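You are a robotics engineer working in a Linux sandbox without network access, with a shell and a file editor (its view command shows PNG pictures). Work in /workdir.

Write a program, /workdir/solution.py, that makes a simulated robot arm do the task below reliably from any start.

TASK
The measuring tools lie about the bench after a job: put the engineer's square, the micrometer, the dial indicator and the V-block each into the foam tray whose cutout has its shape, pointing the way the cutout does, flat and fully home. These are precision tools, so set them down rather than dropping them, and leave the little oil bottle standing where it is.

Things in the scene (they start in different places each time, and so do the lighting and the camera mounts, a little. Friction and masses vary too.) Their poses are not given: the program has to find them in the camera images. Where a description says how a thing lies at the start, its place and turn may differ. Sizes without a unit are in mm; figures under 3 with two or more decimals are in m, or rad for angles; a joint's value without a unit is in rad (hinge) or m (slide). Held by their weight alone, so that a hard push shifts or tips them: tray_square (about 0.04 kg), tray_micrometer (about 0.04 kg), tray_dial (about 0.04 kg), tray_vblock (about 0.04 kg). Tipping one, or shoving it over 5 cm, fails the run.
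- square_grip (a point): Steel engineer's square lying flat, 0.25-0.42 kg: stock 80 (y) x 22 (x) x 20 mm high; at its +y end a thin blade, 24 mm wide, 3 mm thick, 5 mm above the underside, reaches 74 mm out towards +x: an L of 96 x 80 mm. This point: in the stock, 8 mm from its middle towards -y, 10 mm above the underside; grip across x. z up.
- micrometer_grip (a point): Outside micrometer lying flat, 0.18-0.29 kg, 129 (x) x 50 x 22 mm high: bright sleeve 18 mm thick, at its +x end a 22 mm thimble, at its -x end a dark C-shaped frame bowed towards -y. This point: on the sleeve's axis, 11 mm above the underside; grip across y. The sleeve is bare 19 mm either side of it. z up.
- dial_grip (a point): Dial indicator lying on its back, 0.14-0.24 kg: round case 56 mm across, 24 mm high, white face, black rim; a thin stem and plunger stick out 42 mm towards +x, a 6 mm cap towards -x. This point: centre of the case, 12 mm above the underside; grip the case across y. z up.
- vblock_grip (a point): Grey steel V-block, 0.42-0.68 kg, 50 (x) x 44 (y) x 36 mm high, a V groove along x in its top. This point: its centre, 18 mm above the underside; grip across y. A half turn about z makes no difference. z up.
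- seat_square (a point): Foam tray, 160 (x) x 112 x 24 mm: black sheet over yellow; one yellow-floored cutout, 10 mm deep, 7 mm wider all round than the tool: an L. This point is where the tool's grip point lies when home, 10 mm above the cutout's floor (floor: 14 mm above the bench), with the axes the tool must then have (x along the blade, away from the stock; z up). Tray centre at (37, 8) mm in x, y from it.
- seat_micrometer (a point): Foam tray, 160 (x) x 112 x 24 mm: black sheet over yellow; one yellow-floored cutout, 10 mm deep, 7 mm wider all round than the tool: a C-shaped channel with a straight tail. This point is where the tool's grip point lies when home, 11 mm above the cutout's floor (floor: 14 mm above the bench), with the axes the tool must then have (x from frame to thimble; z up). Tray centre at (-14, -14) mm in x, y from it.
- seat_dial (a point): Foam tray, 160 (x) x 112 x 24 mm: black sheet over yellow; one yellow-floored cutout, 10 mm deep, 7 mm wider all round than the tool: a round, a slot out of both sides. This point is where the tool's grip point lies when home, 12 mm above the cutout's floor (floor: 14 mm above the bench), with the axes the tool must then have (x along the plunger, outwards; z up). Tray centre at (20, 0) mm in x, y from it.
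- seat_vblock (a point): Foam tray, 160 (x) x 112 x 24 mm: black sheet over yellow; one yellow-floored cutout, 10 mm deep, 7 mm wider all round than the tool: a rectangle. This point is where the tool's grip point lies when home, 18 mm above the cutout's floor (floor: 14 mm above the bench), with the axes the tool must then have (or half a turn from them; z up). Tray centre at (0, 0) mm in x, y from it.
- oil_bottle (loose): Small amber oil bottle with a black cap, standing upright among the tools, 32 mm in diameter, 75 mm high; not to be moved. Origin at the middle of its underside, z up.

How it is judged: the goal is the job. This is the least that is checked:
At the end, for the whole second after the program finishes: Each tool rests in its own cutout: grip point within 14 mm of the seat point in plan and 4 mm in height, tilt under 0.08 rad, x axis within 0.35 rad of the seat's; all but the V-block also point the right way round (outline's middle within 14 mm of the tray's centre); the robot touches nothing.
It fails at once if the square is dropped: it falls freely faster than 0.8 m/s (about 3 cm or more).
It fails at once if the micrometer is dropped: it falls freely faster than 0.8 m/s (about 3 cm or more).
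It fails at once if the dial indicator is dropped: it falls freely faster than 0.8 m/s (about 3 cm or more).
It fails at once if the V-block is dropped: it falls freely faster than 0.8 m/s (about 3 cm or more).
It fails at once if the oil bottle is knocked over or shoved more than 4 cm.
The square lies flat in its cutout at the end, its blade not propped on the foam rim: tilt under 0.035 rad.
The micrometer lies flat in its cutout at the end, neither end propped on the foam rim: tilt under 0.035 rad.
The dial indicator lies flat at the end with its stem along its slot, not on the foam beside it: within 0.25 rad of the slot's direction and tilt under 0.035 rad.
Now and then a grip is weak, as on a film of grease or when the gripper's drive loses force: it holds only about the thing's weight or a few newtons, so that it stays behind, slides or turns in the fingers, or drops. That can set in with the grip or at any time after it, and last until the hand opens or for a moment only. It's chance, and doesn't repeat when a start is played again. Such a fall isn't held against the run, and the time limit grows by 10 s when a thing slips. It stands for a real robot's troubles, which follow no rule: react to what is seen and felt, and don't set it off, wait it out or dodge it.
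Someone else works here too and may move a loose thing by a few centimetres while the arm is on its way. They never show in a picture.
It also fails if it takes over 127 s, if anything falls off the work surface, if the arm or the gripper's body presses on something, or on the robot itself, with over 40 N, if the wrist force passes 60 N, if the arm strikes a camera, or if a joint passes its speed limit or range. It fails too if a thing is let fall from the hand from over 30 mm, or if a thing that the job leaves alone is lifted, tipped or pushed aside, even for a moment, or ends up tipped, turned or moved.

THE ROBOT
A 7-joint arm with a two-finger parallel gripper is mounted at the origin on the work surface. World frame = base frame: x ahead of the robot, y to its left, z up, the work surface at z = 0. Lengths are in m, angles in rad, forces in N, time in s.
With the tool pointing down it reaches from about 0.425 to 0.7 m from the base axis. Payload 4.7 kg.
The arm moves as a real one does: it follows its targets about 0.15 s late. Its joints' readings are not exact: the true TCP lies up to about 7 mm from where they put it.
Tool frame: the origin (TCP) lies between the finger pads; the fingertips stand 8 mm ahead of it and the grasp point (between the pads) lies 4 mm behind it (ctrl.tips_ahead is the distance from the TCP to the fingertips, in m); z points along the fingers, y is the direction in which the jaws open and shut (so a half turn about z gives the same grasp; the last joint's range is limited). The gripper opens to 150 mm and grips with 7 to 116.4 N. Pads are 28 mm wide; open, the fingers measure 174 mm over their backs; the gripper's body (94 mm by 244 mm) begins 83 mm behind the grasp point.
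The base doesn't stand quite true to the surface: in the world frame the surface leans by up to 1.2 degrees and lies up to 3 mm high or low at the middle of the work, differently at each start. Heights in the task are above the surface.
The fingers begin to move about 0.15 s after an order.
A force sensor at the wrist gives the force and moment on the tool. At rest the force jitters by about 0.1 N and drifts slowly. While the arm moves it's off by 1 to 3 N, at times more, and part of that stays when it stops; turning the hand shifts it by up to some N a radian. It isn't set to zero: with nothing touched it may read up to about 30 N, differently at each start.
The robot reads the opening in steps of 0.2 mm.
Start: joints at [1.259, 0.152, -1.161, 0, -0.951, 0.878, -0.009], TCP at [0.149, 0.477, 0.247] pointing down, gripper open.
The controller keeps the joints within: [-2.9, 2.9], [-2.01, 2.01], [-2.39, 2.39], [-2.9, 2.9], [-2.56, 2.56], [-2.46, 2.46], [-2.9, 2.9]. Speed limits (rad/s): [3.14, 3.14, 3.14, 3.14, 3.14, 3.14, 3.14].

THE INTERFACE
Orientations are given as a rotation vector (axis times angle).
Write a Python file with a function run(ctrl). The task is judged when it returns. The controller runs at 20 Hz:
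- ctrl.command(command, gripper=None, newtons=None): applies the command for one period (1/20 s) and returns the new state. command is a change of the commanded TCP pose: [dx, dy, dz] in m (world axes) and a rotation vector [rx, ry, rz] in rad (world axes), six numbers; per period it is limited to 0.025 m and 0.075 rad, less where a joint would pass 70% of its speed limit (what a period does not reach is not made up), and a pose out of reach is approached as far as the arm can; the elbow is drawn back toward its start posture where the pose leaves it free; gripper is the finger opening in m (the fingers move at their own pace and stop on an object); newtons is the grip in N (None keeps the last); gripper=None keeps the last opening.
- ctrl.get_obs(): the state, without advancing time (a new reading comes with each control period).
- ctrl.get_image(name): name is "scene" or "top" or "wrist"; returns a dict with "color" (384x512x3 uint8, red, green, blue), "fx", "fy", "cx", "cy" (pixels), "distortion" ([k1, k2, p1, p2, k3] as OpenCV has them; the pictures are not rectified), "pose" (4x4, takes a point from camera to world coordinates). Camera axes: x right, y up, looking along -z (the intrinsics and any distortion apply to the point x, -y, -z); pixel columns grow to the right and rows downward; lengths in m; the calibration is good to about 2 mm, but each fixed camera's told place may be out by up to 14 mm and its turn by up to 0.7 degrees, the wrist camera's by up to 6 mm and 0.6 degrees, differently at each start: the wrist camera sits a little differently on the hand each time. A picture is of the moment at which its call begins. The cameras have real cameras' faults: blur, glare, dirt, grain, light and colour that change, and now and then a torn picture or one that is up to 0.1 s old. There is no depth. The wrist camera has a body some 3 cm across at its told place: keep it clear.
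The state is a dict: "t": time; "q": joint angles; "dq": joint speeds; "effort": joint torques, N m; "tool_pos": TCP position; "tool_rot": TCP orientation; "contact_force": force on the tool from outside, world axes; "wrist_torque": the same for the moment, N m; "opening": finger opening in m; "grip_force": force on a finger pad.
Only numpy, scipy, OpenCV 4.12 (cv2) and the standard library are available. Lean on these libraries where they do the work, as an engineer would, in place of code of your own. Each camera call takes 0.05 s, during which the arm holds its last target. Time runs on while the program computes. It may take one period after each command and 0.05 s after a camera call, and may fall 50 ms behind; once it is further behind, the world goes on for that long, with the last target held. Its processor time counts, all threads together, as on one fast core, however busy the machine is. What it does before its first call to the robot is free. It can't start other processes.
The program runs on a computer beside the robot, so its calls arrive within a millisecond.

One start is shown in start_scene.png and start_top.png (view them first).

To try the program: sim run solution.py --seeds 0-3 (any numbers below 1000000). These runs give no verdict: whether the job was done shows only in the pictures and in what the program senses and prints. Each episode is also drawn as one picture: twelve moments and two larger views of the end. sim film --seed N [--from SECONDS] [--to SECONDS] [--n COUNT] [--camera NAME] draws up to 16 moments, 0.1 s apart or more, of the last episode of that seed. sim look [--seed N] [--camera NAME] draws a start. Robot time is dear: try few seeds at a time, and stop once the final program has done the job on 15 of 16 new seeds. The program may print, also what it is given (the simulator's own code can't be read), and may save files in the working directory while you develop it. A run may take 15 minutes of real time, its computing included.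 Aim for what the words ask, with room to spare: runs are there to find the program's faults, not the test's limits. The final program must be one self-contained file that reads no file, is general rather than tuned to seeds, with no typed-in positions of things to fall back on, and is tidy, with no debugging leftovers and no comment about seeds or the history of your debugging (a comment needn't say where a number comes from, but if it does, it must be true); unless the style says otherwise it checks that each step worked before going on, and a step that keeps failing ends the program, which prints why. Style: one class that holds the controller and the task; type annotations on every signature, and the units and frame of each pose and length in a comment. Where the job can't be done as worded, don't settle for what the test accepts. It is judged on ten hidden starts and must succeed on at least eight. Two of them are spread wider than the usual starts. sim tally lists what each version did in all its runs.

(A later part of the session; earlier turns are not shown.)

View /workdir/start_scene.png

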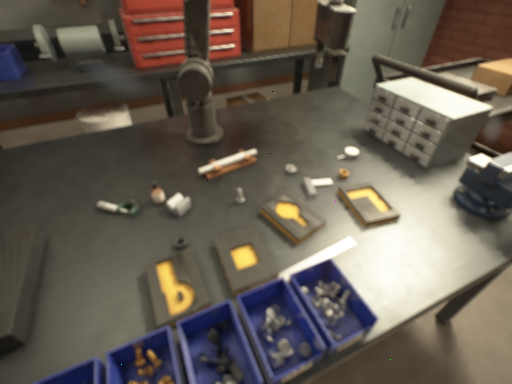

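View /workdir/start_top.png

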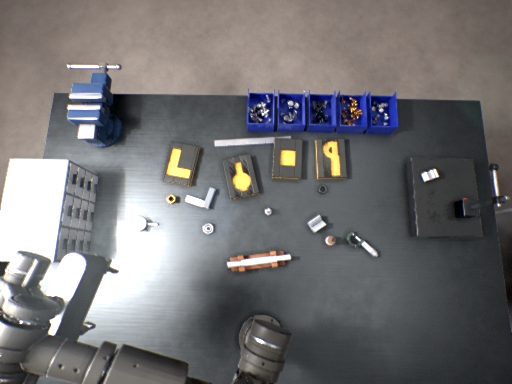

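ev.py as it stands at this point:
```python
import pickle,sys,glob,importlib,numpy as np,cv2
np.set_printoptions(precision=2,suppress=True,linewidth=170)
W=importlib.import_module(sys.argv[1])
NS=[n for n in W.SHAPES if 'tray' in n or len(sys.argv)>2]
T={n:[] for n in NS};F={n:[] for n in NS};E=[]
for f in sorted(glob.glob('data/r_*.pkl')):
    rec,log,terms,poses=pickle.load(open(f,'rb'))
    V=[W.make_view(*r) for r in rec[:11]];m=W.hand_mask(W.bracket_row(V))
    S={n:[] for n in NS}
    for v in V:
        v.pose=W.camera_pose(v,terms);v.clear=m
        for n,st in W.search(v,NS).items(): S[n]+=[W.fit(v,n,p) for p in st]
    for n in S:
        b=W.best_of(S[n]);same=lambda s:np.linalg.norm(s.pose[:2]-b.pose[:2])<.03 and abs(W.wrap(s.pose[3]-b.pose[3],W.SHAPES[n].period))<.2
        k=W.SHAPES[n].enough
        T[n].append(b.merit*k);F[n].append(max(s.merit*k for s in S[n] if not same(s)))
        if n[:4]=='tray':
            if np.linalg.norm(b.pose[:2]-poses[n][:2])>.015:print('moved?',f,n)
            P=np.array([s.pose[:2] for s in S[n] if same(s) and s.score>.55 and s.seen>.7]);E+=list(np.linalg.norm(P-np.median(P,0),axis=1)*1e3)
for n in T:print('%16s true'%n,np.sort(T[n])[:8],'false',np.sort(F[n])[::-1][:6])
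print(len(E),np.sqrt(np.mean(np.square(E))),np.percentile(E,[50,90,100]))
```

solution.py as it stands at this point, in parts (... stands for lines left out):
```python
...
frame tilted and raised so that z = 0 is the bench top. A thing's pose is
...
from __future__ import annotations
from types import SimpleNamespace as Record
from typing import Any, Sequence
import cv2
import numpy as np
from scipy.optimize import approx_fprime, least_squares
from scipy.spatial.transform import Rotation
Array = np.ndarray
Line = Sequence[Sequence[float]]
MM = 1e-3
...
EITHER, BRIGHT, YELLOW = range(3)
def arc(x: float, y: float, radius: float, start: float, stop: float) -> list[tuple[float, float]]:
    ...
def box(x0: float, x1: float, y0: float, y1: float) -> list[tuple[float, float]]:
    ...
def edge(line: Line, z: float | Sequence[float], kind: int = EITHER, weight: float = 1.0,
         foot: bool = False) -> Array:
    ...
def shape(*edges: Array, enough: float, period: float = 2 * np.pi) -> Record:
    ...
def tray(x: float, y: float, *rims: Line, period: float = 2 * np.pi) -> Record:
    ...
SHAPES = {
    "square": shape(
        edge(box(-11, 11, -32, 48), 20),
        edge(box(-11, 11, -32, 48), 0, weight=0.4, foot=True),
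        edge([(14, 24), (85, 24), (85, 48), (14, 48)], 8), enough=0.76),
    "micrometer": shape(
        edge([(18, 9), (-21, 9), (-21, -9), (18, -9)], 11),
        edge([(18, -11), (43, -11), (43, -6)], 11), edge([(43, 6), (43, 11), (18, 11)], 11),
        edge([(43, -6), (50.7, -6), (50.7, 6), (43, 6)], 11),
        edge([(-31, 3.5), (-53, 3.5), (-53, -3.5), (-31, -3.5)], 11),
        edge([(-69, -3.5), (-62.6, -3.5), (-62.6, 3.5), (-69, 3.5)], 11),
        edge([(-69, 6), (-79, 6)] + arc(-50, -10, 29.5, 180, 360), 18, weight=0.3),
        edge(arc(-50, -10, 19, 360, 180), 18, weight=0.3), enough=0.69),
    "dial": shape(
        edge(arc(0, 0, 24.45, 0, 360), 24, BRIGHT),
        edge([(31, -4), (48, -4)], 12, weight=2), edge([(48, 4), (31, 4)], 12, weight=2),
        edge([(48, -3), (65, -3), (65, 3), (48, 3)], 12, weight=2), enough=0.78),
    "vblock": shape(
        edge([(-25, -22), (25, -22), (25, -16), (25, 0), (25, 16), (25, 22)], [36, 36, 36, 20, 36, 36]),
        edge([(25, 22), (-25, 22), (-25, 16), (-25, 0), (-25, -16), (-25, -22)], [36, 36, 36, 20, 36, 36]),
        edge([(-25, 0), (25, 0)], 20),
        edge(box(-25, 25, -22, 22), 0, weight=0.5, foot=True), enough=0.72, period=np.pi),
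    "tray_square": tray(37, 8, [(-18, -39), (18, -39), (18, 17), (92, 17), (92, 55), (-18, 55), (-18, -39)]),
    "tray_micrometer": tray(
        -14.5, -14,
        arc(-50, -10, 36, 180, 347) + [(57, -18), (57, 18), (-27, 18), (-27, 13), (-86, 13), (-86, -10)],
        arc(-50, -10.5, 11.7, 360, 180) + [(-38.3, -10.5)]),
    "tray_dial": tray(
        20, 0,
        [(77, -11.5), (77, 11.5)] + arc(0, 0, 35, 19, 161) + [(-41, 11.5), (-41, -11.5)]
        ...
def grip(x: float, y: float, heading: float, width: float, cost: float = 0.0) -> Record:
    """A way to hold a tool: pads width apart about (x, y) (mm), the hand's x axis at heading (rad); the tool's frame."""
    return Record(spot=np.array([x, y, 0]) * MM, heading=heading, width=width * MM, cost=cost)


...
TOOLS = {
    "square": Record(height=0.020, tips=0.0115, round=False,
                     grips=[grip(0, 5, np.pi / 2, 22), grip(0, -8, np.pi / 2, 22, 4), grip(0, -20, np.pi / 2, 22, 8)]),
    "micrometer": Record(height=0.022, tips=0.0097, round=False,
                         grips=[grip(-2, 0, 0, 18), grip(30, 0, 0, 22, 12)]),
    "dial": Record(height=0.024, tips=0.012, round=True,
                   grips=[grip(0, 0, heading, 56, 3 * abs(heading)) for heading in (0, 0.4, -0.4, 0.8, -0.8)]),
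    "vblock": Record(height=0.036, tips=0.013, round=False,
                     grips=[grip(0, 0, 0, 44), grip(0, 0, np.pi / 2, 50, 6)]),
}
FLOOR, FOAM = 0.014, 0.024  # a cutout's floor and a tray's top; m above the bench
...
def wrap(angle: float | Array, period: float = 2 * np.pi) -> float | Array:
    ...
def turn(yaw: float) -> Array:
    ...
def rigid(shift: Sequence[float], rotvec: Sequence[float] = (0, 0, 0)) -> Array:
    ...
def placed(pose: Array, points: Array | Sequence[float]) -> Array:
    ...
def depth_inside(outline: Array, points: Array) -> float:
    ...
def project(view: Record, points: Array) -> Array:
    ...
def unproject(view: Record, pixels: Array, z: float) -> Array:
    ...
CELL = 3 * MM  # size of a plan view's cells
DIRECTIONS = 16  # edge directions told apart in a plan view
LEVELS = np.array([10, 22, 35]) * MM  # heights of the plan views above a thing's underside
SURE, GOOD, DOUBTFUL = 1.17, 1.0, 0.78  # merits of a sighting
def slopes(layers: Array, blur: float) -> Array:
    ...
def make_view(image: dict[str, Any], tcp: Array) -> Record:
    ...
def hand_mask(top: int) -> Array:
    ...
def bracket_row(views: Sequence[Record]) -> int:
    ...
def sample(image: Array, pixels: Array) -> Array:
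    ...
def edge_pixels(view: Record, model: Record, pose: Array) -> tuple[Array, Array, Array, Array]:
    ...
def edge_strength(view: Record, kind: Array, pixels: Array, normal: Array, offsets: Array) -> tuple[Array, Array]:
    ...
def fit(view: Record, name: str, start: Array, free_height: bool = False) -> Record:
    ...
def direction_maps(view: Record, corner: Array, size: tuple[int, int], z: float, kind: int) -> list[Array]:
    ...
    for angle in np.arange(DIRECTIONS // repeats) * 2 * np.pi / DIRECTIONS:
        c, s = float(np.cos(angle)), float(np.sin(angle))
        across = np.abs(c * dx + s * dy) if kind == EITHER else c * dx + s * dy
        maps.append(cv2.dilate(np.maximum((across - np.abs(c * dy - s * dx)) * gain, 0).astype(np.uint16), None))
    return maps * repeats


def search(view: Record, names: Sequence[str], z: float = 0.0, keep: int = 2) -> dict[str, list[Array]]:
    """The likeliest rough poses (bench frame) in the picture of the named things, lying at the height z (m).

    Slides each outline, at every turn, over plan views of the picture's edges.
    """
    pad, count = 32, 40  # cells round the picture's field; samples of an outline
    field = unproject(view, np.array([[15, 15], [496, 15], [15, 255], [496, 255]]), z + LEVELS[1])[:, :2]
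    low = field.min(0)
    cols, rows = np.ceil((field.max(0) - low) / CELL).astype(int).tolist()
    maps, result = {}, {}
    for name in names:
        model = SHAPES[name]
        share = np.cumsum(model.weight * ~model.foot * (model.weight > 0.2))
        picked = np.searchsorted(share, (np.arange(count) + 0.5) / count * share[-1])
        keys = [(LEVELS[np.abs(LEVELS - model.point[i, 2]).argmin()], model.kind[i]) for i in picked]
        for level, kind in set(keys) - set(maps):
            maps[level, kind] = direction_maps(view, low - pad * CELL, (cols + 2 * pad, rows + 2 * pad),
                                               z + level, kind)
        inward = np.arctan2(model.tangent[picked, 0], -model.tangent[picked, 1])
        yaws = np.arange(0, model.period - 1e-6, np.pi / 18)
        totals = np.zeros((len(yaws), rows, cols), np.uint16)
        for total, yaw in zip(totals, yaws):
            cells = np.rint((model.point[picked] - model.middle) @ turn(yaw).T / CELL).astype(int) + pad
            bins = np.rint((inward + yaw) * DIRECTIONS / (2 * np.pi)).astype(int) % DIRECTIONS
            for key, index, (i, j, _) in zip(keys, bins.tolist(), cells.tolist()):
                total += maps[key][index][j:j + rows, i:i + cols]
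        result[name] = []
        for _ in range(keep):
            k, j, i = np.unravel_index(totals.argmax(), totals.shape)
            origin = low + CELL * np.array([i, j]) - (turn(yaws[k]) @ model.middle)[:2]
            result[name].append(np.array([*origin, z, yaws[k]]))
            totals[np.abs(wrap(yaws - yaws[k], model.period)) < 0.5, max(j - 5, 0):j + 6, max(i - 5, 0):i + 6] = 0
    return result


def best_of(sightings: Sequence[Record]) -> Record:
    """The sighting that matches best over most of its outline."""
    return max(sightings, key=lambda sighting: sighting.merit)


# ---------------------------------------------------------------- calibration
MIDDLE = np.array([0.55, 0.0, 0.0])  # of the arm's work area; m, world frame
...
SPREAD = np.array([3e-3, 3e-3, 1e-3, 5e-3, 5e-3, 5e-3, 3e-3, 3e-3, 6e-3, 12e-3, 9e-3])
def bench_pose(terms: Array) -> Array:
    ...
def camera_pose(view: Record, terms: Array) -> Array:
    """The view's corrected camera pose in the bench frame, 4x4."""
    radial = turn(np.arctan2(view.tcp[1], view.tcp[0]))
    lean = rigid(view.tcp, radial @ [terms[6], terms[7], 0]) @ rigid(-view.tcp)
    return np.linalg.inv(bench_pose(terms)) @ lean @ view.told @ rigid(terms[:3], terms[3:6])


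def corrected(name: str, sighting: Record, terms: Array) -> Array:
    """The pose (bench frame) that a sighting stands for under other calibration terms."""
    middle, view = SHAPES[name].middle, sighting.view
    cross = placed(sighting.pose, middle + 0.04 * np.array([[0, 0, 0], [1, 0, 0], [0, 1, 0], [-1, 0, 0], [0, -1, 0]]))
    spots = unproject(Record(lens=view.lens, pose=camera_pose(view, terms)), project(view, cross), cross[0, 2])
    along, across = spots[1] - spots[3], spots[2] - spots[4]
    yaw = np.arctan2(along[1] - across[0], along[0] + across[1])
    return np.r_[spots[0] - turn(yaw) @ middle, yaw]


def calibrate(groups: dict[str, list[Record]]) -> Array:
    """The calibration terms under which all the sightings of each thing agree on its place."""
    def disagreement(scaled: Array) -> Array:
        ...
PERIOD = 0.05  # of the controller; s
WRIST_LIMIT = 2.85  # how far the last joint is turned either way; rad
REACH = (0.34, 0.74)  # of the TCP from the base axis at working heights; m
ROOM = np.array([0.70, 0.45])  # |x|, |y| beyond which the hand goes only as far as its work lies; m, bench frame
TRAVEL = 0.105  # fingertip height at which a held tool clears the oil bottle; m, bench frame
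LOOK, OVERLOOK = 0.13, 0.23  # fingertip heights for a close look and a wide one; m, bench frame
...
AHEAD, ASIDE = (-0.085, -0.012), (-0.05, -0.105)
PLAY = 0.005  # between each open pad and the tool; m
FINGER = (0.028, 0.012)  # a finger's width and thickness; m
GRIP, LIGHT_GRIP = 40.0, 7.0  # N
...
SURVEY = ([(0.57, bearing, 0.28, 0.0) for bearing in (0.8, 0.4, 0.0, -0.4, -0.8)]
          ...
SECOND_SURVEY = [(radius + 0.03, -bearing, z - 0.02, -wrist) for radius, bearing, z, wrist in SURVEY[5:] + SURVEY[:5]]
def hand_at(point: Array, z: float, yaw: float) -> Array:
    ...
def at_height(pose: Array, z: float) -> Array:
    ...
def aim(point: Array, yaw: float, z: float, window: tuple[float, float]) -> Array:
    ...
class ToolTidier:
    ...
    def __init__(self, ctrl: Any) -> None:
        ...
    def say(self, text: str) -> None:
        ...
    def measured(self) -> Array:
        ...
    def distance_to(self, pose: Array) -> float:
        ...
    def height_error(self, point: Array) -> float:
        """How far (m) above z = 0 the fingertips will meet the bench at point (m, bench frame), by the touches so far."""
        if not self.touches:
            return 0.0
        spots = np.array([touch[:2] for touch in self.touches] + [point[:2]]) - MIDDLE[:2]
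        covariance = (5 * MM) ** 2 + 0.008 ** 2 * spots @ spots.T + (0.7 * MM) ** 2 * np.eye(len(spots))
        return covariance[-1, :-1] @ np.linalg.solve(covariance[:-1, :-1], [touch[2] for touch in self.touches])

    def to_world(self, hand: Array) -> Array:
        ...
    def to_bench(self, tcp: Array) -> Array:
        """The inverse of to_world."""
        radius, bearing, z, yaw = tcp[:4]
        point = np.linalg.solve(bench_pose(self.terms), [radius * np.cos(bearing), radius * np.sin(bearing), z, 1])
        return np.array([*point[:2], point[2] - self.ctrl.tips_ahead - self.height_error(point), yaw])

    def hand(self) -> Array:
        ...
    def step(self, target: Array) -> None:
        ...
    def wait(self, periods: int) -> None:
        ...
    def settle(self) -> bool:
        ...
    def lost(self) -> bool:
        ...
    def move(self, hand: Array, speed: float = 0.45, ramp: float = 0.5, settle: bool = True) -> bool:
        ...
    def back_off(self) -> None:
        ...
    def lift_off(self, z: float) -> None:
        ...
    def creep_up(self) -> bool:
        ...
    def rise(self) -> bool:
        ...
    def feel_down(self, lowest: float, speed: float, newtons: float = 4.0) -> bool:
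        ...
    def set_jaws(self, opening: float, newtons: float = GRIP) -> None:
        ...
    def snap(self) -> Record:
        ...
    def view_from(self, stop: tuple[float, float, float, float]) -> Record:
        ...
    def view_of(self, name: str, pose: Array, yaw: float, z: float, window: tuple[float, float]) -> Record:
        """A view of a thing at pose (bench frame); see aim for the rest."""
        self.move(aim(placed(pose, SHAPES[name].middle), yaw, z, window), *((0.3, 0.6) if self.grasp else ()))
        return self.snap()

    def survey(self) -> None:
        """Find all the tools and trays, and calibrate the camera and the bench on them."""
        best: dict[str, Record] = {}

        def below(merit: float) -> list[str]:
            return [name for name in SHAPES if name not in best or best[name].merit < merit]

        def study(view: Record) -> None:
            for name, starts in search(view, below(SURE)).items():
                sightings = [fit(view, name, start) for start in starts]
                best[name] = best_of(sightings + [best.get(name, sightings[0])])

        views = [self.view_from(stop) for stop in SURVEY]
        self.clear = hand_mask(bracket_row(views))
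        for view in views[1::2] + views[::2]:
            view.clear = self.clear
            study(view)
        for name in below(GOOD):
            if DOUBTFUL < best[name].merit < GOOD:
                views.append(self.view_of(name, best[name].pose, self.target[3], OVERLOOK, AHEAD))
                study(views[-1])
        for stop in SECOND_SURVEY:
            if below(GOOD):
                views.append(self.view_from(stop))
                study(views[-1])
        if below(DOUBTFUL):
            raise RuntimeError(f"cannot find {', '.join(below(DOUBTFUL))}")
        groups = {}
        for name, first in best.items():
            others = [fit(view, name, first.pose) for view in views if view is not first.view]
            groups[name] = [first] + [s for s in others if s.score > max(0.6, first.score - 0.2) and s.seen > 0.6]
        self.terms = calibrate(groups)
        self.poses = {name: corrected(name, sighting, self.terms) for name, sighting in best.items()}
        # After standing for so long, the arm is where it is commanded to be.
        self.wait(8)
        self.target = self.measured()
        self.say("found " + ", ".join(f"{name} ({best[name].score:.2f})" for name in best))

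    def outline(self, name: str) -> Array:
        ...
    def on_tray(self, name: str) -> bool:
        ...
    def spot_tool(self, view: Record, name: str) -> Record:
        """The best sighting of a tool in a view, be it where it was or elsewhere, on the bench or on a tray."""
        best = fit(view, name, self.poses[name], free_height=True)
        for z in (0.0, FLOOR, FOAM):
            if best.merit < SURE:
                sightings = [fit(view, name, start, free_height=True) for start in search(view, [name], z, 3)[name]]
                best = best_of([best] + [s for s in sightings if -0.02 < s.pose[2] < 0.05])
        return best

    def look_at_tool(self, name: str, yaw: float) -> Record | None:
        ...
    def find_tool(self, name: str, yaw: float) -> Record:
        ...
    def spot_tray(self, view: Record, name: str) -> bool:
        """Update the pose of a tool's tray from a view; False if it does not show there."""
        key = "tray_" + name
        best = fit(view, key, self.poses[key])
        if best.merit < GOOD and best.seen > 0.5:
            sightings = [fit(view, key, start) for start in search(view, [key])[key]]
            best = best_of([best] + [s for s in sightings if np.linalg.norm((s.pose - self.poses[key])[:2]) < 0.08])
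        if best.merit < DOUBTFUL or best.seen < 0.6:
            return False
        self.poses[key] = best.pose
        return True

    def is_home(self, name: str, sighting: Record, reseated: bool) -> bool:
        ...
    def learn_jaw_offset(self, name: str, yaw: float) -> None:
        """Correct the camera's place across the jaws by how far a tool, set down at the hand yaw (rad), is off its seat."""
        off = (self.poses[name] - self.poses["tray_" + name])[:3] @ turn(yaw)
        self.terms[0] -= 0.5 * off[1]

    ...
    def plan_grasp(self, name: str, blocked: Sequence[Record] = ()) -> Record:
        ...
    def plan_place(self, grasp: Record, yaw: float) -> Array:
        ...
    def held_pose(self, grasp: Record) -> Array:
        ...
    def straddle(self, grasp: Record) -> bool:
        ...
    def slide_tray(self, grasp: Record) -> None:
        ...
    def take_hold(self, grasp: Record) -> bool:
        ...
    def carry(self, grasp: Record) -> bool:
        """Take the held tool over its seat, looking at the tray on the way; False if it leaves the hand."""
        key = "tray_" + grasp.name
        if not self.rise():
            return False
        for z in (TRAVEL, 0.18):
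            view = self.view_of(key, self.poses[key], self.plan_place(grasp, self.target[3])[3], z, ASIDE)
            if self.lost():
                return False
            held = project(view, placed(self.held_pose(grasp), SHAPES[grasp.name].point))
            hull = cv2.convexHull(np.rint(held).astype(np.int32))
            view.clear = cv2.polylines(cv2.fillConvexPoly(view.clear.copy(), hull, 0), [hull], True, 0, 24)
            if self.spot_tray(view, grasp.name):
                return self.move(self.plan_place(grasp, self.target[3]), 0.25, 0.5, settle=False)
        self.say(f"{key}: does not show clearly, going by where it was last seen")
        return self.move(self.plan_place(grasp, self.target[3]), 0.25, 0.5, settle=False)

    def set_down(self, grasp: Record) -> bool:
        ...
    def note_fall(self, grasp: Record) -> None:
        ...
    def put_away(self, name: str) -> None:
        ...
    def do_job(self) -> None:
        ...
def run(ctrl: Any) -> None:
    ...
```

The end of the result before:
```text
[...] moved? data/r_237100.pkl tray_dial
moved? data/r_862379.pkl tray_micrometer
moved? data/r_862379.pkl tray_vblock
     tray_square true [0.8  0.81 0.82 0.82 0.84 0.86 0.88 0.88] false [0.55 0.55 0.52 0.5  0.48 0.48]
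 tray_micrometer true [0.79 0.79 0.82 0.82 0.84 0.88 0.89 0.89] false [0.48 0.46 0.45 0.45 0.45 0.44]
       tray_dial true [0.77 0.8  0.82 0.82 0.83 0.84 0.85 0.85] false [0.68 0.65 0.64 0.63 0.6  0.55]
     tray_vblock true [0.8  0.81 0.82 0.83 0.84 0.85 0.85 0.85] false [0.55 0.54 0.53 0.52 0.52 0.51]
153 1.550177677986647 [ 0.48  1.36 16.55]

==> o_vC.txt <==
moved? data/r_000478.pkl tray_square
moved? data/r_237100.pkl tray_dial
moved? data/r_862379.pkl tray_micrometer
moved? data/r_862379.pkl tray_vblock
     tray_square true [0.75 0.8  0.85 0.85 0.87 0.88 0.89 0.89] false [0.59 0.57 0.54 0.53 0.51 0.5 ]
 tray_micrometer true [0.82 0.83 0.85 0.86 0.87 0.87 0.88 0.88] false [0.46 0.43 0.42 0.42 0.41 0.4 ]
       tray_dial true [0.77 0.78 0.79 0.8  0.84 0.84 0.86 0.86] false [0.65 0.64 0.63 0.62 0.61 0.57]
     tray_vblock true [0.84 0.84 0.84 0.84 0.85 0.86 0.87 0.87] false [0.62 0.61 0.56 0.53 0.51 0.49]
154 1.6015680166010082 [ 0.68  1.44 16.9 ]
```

```bash
cd /workdir; python3 - <<'E'
s=open('work.py').read()
def rep(a,b):
    global s
    assert s.count(a)==1,(a,s.count(a)); s=s.replace(a,b)
def between(a,b,new):
    global s
    i=s.index(a);j=s.index(b,i);s=s[:i]+new+s[j:]
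between("def corrected(","    along, across = spots[1]",'''def corrected(name: str, sighting: Record, terms: Array) -> Array:
    """The pose (bench frame) of a thing lying on the bench that a sighting stands for under other calibration terms."""
    middle, view = SHAPES[name].middle, sighting.view
    cross = middle + 0.04 * np.array([[0, 0, 0], [1, 0, 0], [0, 1, 0], [-1, 0, 0], [0, -1, 0]])
    pixels = project(view, placed(sighting.pose, cross))
    spots = unproject(Record(lens=view.lens, pose=camera_pose(view, terms)), pixels, middle[2])
''')
rep('''def best_of(sightings''','''def detect(view: Record, names: Sequence[str], z: float = 0.0, keep: int = 2) -> dict[str, list[Record]]:
    """Sightings of the named things in a view, with their undersides within about 2 cm of z (m, bench frame)."""
    found = {}
    for name, starts in search(view, names, z, keep).items():
        sightings = [fit(view, name, start, free_height=True) for start in starts]
        found[name] = [sighting for sighting in sightings if abs(sighting.pose[2] - z) < 0.024]
    return found


def best_of(sightings''')
rep('''def search(view: Record, names: Sequence[str], z: float = 0.0, keep: int = 2) -> dict[str, list[Array]]:
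    """The likeliest rough poses''','''def search(view: Record, names: Sequence[str], z: float, keep: int) -> dict[str, list[Array]]:
    """The keep likeliest rough poses''')
rep('''                sightings = [fit(view, name, start, free_height=True) for start in search(view, [name], z, 3)[name]]
                best = best_of([best] + [s for s in sightings if -0.02 < s.pose[2] < 0.05])
''','''                best = best_of([best] + detect(view, [name], z, 3)[name])
''')
rep("search(view, [key])[key]]","search(view, [key], 0.0, 2)[key]]")
between("        best: dict[str, Record] = {}","        self.terms = calibrate(groups)",'''        best = {name: Record(merit=0.0) for name in SHAPES}

        def below(merit: float) -> list[str]:
            return [name for name in SHAPES if best[name].merit < merit]

        def study(view: Record) -> None:
            for name, sightings in detect(view, below(SURE)).items():
                best[name] = best_of([best[name]] + sightings)

        views = [self.view_from(stop) for stop in SURVEY]
        self.clear = hand_mask(bracket_row(views))
        for view in views[1::2] + views[::2]:
            view.clear = self.clear
            study(view)
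        for name in below(GOOD):
            if DOUBTFUL < best[name].merit < GOOD:
                views.append(self.view_of(name, best[name].pose, self.target[3], OVERLOOK, AHEAD))
                study(views[-1])
        for stop in SECOND_SURVEY:
            if below((GOOD + DOUBTFUL) / 2):
                views.append(self.view_from(stop))
                study(views[-1])
        if below(DOUBTFUL):
            raise RuntimeError(f"cannot find {', '.join(below(DOUBTFUL))}")
        groups = {}
        for name, first in best.items():
            start = corrected(name, first, self.terms)
            others = [fit(view, name, start, free_height=True) for view in views if view is not first.view]
            groups[name] = [first] + [s for s in others if s.score > max(0.6, first.score - 0.2) and s.seen > 0.6]
''')
open('work.py','w').write(s)
E
cat > ev2.py <<'E'
import pickle,sys,glob,importlib,numpy as np,cv2,time
np.set_printoptions(precision=2,suppress=True,linewidth=170)
import work as W
NS=list(W.SHAPES);T={n:[] for n in NS};F={n:[] for n in NS}
for f in sorted(glob.glob('data/r_*.pkl')):
    rec,log,terms,poses=pickle.load(open(f,'rb'))
    V=[W.make_view(*r) for r in rec[:11]];m=W.hand_mask(W.bracket_row(V))
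    S={n:[] for n in NS}
    for v in V:
        v.pose=v.told;v.clear=m
        for n,st in W.detect(v,NS).items(): S[n]+=st
    G={}
    for n in S:
        b=W.best_of(S[n]);same=lambda s:np.linalg.norm(s.pose[:2]-b.pose[:2])<.04 and abs(W.wrap(s.pose[3]-b.pose[3],W.SHAPES[n].period))<.2
        T[n].append(b.merit);F[n].append(max(s.merit for s in S[n] if not same(s)))
        o=[W.fit(v,n,W.corrected(n,b,np.zeros(11)),True) for v in V if v is not b.view]
        G[n]=[b]+[s for s in o if s.score>max(.6,b.score-.2) and s.seen>.6]
    t=W.calibrate(G)
    e=np.concatenate([(lambda P:np.linalg.norm(P-np.median(P,0),axis=1))(np.array([W.placed(W.corrected(n,s,t),W.SHAPES[n].middle)[:2] for s in G[n]])) for n in G])*1e3
    print(f[7:13],len(e),'%.2f %.2f'%(np.median(e),e.max()),np.round(t*1e3,1),'was',np.round(terms[[0,1,8,9,10]]*1e3,1))
for n in T:print('%16s true'%n,np.sort(T[n])[:8],'false',np.sort(F[n])[::-1][:6])
E
python3 ev2.py
```

```text
000478 23 0.35 0.73 [ 0.3  3.1 -0.   6.   2.1  6.4  0.3 -2.8 -5.  -1.1 20.6] was [ 0.6  3.  -3.2 -0.6 23.7]
103615 22 0.21 0.54 [ 3.6 -2.7 -0.2  0.6  5.7  4.3  0.1 -0.5 -6.1  7.9 21.5] was [ 5.1 -2.8 -4.6  6.9 17.2]
199524 24 0.38 2.23 [ 4.6  2.  -0.  10.8  1.8  3.5  0.9 -5.7 -4.5 -1.1 23.2] was [ 4.8  0.3 -2.7 -0.2 18.2]
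237100 18 0.30 0.56 [ 1.9  1.7  0.1 -0.3  3.4 -1.4 -0.1 -1.4  4.  -4.  -0.9] was [ 0.9  2.2  4.4 -3.  -0.9]
322179 24 0.37 1.60 [ 1.9 -0.4 -0.   3.6 -1.6  3.7  2.3 -3.3 -0.4 13.8  0.2] was [ 1.5  0.1 -0.1 14.1 -1.1]
351968 19 0.37 1.06 [-0.7  1.6 -0.  -2.3 -1.4  3.5 -0.1 -0.8 -3.4 -6.  18.9] was [-2.5  1.4 -1.6 -1.4 18.5]
610138 21 0.44 2.74 [ 0.4 -1.9 -0.2  4.9 -1.6 -3.6  2.2  1.7 -5.6 10.3  1.7] was [-2.2 -2.9 -6.1 12.   5.7]
617119 22 0.36 1.07 [ 2.3  3.3 -0.1  0.3 -4.6  0.9  3.1 -0.8 -9.  12.8 15. ] was [ 0.1  2.8 -8.9 12.   4.9]
619379 23 0.21 2.55 [ 0.2  0.6 -0.   3.3  4.2  2.1 -0.5 -0.9 -2.6  5.3 -6. ] was [ 0.8  1.1 -1.2  4.7 -6.4]
708915 23 0.46 1.20 [-1.6  0.7  0.1  3.7  2.2  2.1 -1.6 -5.8  1.5  4.2 14.8] was [-1.8  1.1  2.2  3.8 12.6]
804895 19 0.18 1.45 [-0.7  5.1 -0.   0.5  1.1 -3.1 -0.6 -1.  -4.7 15.7 14.6] was [-0.1  5.3 -3.6 15.4 10.4]
862379 27 0.17 0.54 [-0.9 -2.4 -0.2  4.7 -5.3 -3.1  0.8  0.6 -7.4 -6.   4.3] was [-2.7 -1.4 -6.1 -7.9 -2.5]
968585 24 0.26 1.34 [ 2.8  1.6 -0.   6.6 -2.7 -6.7  0.8 -1.  -2.3  0.7 15.3] was [ 1.9  0.9 -1.9 -0.1 16.7]
          square true [1.09 1.1  1.2  1.2  1.21 1.21 1.22 1.22] false [0.91 0.87 0.84 0.81 0.8  0.79]
      micrometer true [1.23 1.24 1.26 1.27 1.28 1.28 1.28 1.28] false [0.89 0.87 0.83 0.82 0.77 0.76]
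            dial true [1.21 1.21 1.21 1.22 1.22 1.22 1.22 1.22] false [0.98 0.88 0.79 0.78 0.78 0.78]
          vblock true [1.15 1.2  1.21 1.24 1.27 1.28 1.32 1.33] false [0.92 0.8  0.78 0.78 0.75 0.74]
     tray_square true [1.19 1.31 1.32 1.33 1.35 1.36 1.38 1.38] false [0.89 0.86 0.81 0.78 0.76 0.76]
 tray_micrometer true [1.27 1.27 1.32 1.35 1.36 1.37 1.38 1.38] false [0.76 0.76 0.75 0.72 0.7  0.68]
       tray_dial true [1.21 1.23 1.28 1.33 1.34 1.34 1.35 1.36] false [1.06 1.03 1.02 1.02 0.96 0.86]
     tray_vblock true [1.28 1.29 1.3  1.32 1.33 1.34 1.35 1.35] false [0.92 0.87 0.86 0.81 0.8  0.77]
```

```bash
cd /workdir; python3 - <<'E'
s=''.join(l for l in open('work.py') if '#DEV' not in l)
def rep(a,b):
    global s
    assert s.count(a)==1,(a,s.count(a)); s=s.replace(a,b)
rep("below((GOOD + DOUBTFUL) / 2)","below(GOOD)")
rep('''                return self.move(self.plan_place(grasp, self.target[3]), 0.25, 0.5, settle=False)
        self.say(f"{key}: does not show clearly, going by where it was last seen")
''','''                break
        else:
            self.say(f"{key}: does not show clearly, going by where it was last seen")
''')
rep('''        self.move(aim(placed(pose, SHAPES[name].middle), yaw, z, window), *((0.3, 0.6) if self.grasp else ()))
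''','''        speed, ramp = (0.3, 0.6) if self.grasp else (0.45, 0.5)
        self.move(aim(placed(pose, SHAPES[name].middle), yaw, z, window), speed, ramp)
''')
rep('"""A way to hold a tool: pads width apart about (x, y) (mm), the hand\'s x axis at heading (rad); the tool\'s frame."""','''"""A way to hold a tool: the pads width apart about (x, y), in mm, and the hand's x axis at heading (rad).

    All are in the tool's frame. cost weighs it against the other grips, in rad of extra turning of the hand.
    """''')
rep("How far (m) above z = 0 the fingertips will meet the bench at point (m, bench frame), by the touches so far.","The height (m) at which the fingertips will meet the bench at point (m, bench frame), by earlier touches.")
rep("Correct the camera's place across the jaws by how far a tool, set down at the hand yaw (rad), is off its seat.","Correct the camera's place across the jaws by how far a tool set down at yaw (rad) missed its seat.")
rep("The pose (bench frame) of a thing lying on the bench that a sighting stands for under other calibration terms.","The pose (bench frame) of a sighted thing that lies on the bench, under other calibration terms.")
rep('"""The inverse of to_world."""','"""A TCP pose as measured() gives it (world frame) as a hand pose (bench frame)."""')
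rep("The keep likeliest rough poses (bench frame) in the picture of the named things, lying at the height z (m).","For each named thing, lying at the height z (m), its keep likeliest rough poses (bench frame) in a view.")
open('solution.py','w').write(s)
E
awk 'length>120{print FILENAME":"FNR": "length}' solution.py; grep -n "LIKELY\|DEV" solution.py; sim run solution.py --seeds 200-207
```

```text
seed 200: ran (92.78 s, 0.93 s of it while the program computed)
  peaks (forces smoothed over 0.04 s; joint_speed as a share of its limit): {'wrist_N': 20.82, 'joint_speed': 0.57}
  printed:
      17.2 s  found square (0.95), micrometer (0.87), dial (0.96), vblock (0.89), tray_square (0.78), tray_micrometer (0.86), tray_dial (0.83), tray_vblock (0.84)
      32.6 s  micrometer: touched down early, easing the grip to let it settle
      36.6 s  micrometer: home, up to 1.6 mm off its seat
      53.6 s  vblock: home, up to 1.0 mm off its seat
      68.9 s  dial: touched down early, easing the grip to let it settle
      73.3 s  dial: home, up to 2.3 mm off its seat
      91.5 s  square: home, up to 2.5 mm off its seat
      91.5 s  all four tools are home
seed 201: ran (91.73 s, 0.73 s of it while the program computed)
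  peaks (forces smoothed over 0.04 s; joint_speed as a share of its limit): {'wrist_N': 15.32, 'joint_speed': 0.58}
  printed:
      19.5 s  found square (0.92), micrometer (0.86), dial (0.94), vblock (0.88), tray_square (0.91), tray_micrometer (0.89), tray_dial (0.91), tray_vblock (0.93)
      39.0 s  micrometer: home, up to 0.2 mm off its seat
      55.0 s  dial: home, up to 1.7 mm off its seat
      72.9 s  vblock: home, up to 1.0 mm off its seat
      90.4 s  square: home, up to 0.8 mm off its seat
      90.4 s  all four tools are home
seed 202: ran (89.06 s, 0.71 s of it while the program computed)
  peaks (forces smoothed over 0.04 s; joint_speed as a share of its limit): {'wrist_N': 18.37, 'joint_speed': 0.57}
  printed:
      18.1 s  found square (0.92), micrometer (0.84), dial (0.95), vblock (0.89), tray_square (0.93), tray_micrometer (0.92), tray_dial (0.88), tray_vblock (0.90)
      37.7 s  vblock: home, up to 0.8 mm off its seat
      54.5 s  square: home, up to 0.5 mm off its seat
      70.1 s  micrometer: home, up to 1.2 mm off its seat
      87.8 s  dial: home, up to 0.8 mm off its seat
      87.8 s  all four tools are home
seed 203: ran (85.18 s, 0.93 s of it while the program computed)
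  peaks (forces smoothed over 0.04 s; joint_speed as a share of its limit): {'wrist_N': 21.28, 'joint_speed': 0.57}; upsets: ['square was moved 23 mm at 17.9 s']
  printed:
      16.6 s  found square (0.92), micrometer (0.87), dial (0.96), vblock (0.84), tray_square (0.86), tray_micrometer (0.85), tray_dial (0.85), tray_vblock (0.88)
      33.9 s  square: home, up to 3.1 mm off its seat
      51.3 s  vblock: home, up to 0.5 mm off its seat
      67.0 s  dial: home, up to 2.0 mm off its seat
      83.9 s  micrometer: home, up to 1.9 mm off its seat
      83.9 s  all four tools are home
seed 204: ran (97.54 s, 0.59 s of it while the program computed)
  peaks (forces smoothed over 0.04 s; joint_speed as a share of its limit): {'wrist_N': 20.09, 'joint_speed': 0.57}
  printed:
      16.5 s  found square (0.96), micrometer (0.89), dial (0.94), vblock (0.92), tray_square (0.92), tray_micrometer (0.90), tray_dial (0.88), tray_vblock (0.87)
      35.5 s  vblock: home, up to 0.8 mm off its seat
      53.2 s  square: home, up to 0.8 mm off its seat
      70.7 s  micrometer: home, up to 0.5 mm off its seat
      77.2 s  dial: the grip is weak
      96.2 s  dial: home, up to 0.6 mm off its seat
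      96.2 s  all four tools are home
seed 205: ran (88.59 s, 0.74 s of it while the program computed)
  peaks (forces smoothed over 0.04 s; joint_speed as a share of its limit): {'wrist_N': 20.75, 'joint_speed': 0.57}; upsets: ['square was moved 21 mm at 17.6 s']
  printed:
      16.9 s  found square (0.96), micrometer (0.86), dial (0.95), vblock (0.83), tray_square (0.90), tray_micrometer (0.91), tray_dial (0.92), tray_vblock (0.87)
      35.3 s  square: home, up to 1.6 mm off its seat
      51.7 s  micrometer: home, up to 1.2 mm off its seat
      70.6 s  vblock: home, up to 0.7 mm off its seat
      87.3 s  dial: home, up to 1.5 mm off its seat
      87.3 s  all four tools are home
seed 206: ran (88.37 s, 0.97 s of it while the program computed)
  peaks (forces smoothed over 0.04 s; joint_speed as a share of its limit): {'wrist_N': 13.32, 'joint_speed': 0.57}; upsets: ['square was moved 22 mm at 45.3 s']
  printed:
      16.9 s  found square (0.96), micrometer (0.86), dial (0.96), vblock (0.95), tray_square (0.90), tray_micrometer (0.90), tray_dial (0.89), tray_vblock (0.85)
      33.0 s  dial: home, up to 0.7 mm off its seat
      50.4 s  micrometer: home, up to 1.4 mm off its seat
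      68.9 s  square: home, up to 1.1 mm off its seat
      87.1 s  vblock: home, up to 0.5 mm off its seat
      87.1 s  all four tools are home
seed 207: ran (90.35 s, 1.0 s of it while the program computed)
  peaks (forces smoothed over 0.04 s; joint_speed as a share of its limit): {'wrist_N': 14.94, 'joint_speed': 0.57}; upsets: ['square was moved 16 mm at 12.5 s']
  printed:
      16.8 s  found square (0.96), micrometer (0.88), dial (0.96), vblock (0.81), tray_square (0.93), tray_micrometer (0.89), tray_dial (0.90), tray_vblock (0.87)
      34.6 s  vblock: home, up to 2.0 mm off its seat
      51.1 s  square: home, up to 1.0 mm off its seat
      70.0 s  micrometer: home, up to 0.9 mm off its seat
      89.0 s  dial: home, up to 1.9 mm off its seat
      89.0 s  all four tools are home
seed 200 drawn, picture: /workdir/pics/film_42_200.png
seed 201 drawn, picture: /workdir/pics/film_42_201.png
seed 202 drawn, picture: /workdir/pics/film_42_202.png
seed 203 drawn, picture: /workdir/pics/film_42_203.png
seed 204 drawn, picture: /workdir/pics/film_42_204.png
seed 205 drawn, picture: /workdir/pics/film_42_205.png
seed 206 drawn, picture: /workdir/pics/film_42_206.png
seed 207 drawn, picture: /workdir/pics/film_42_207.png
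8 run
```

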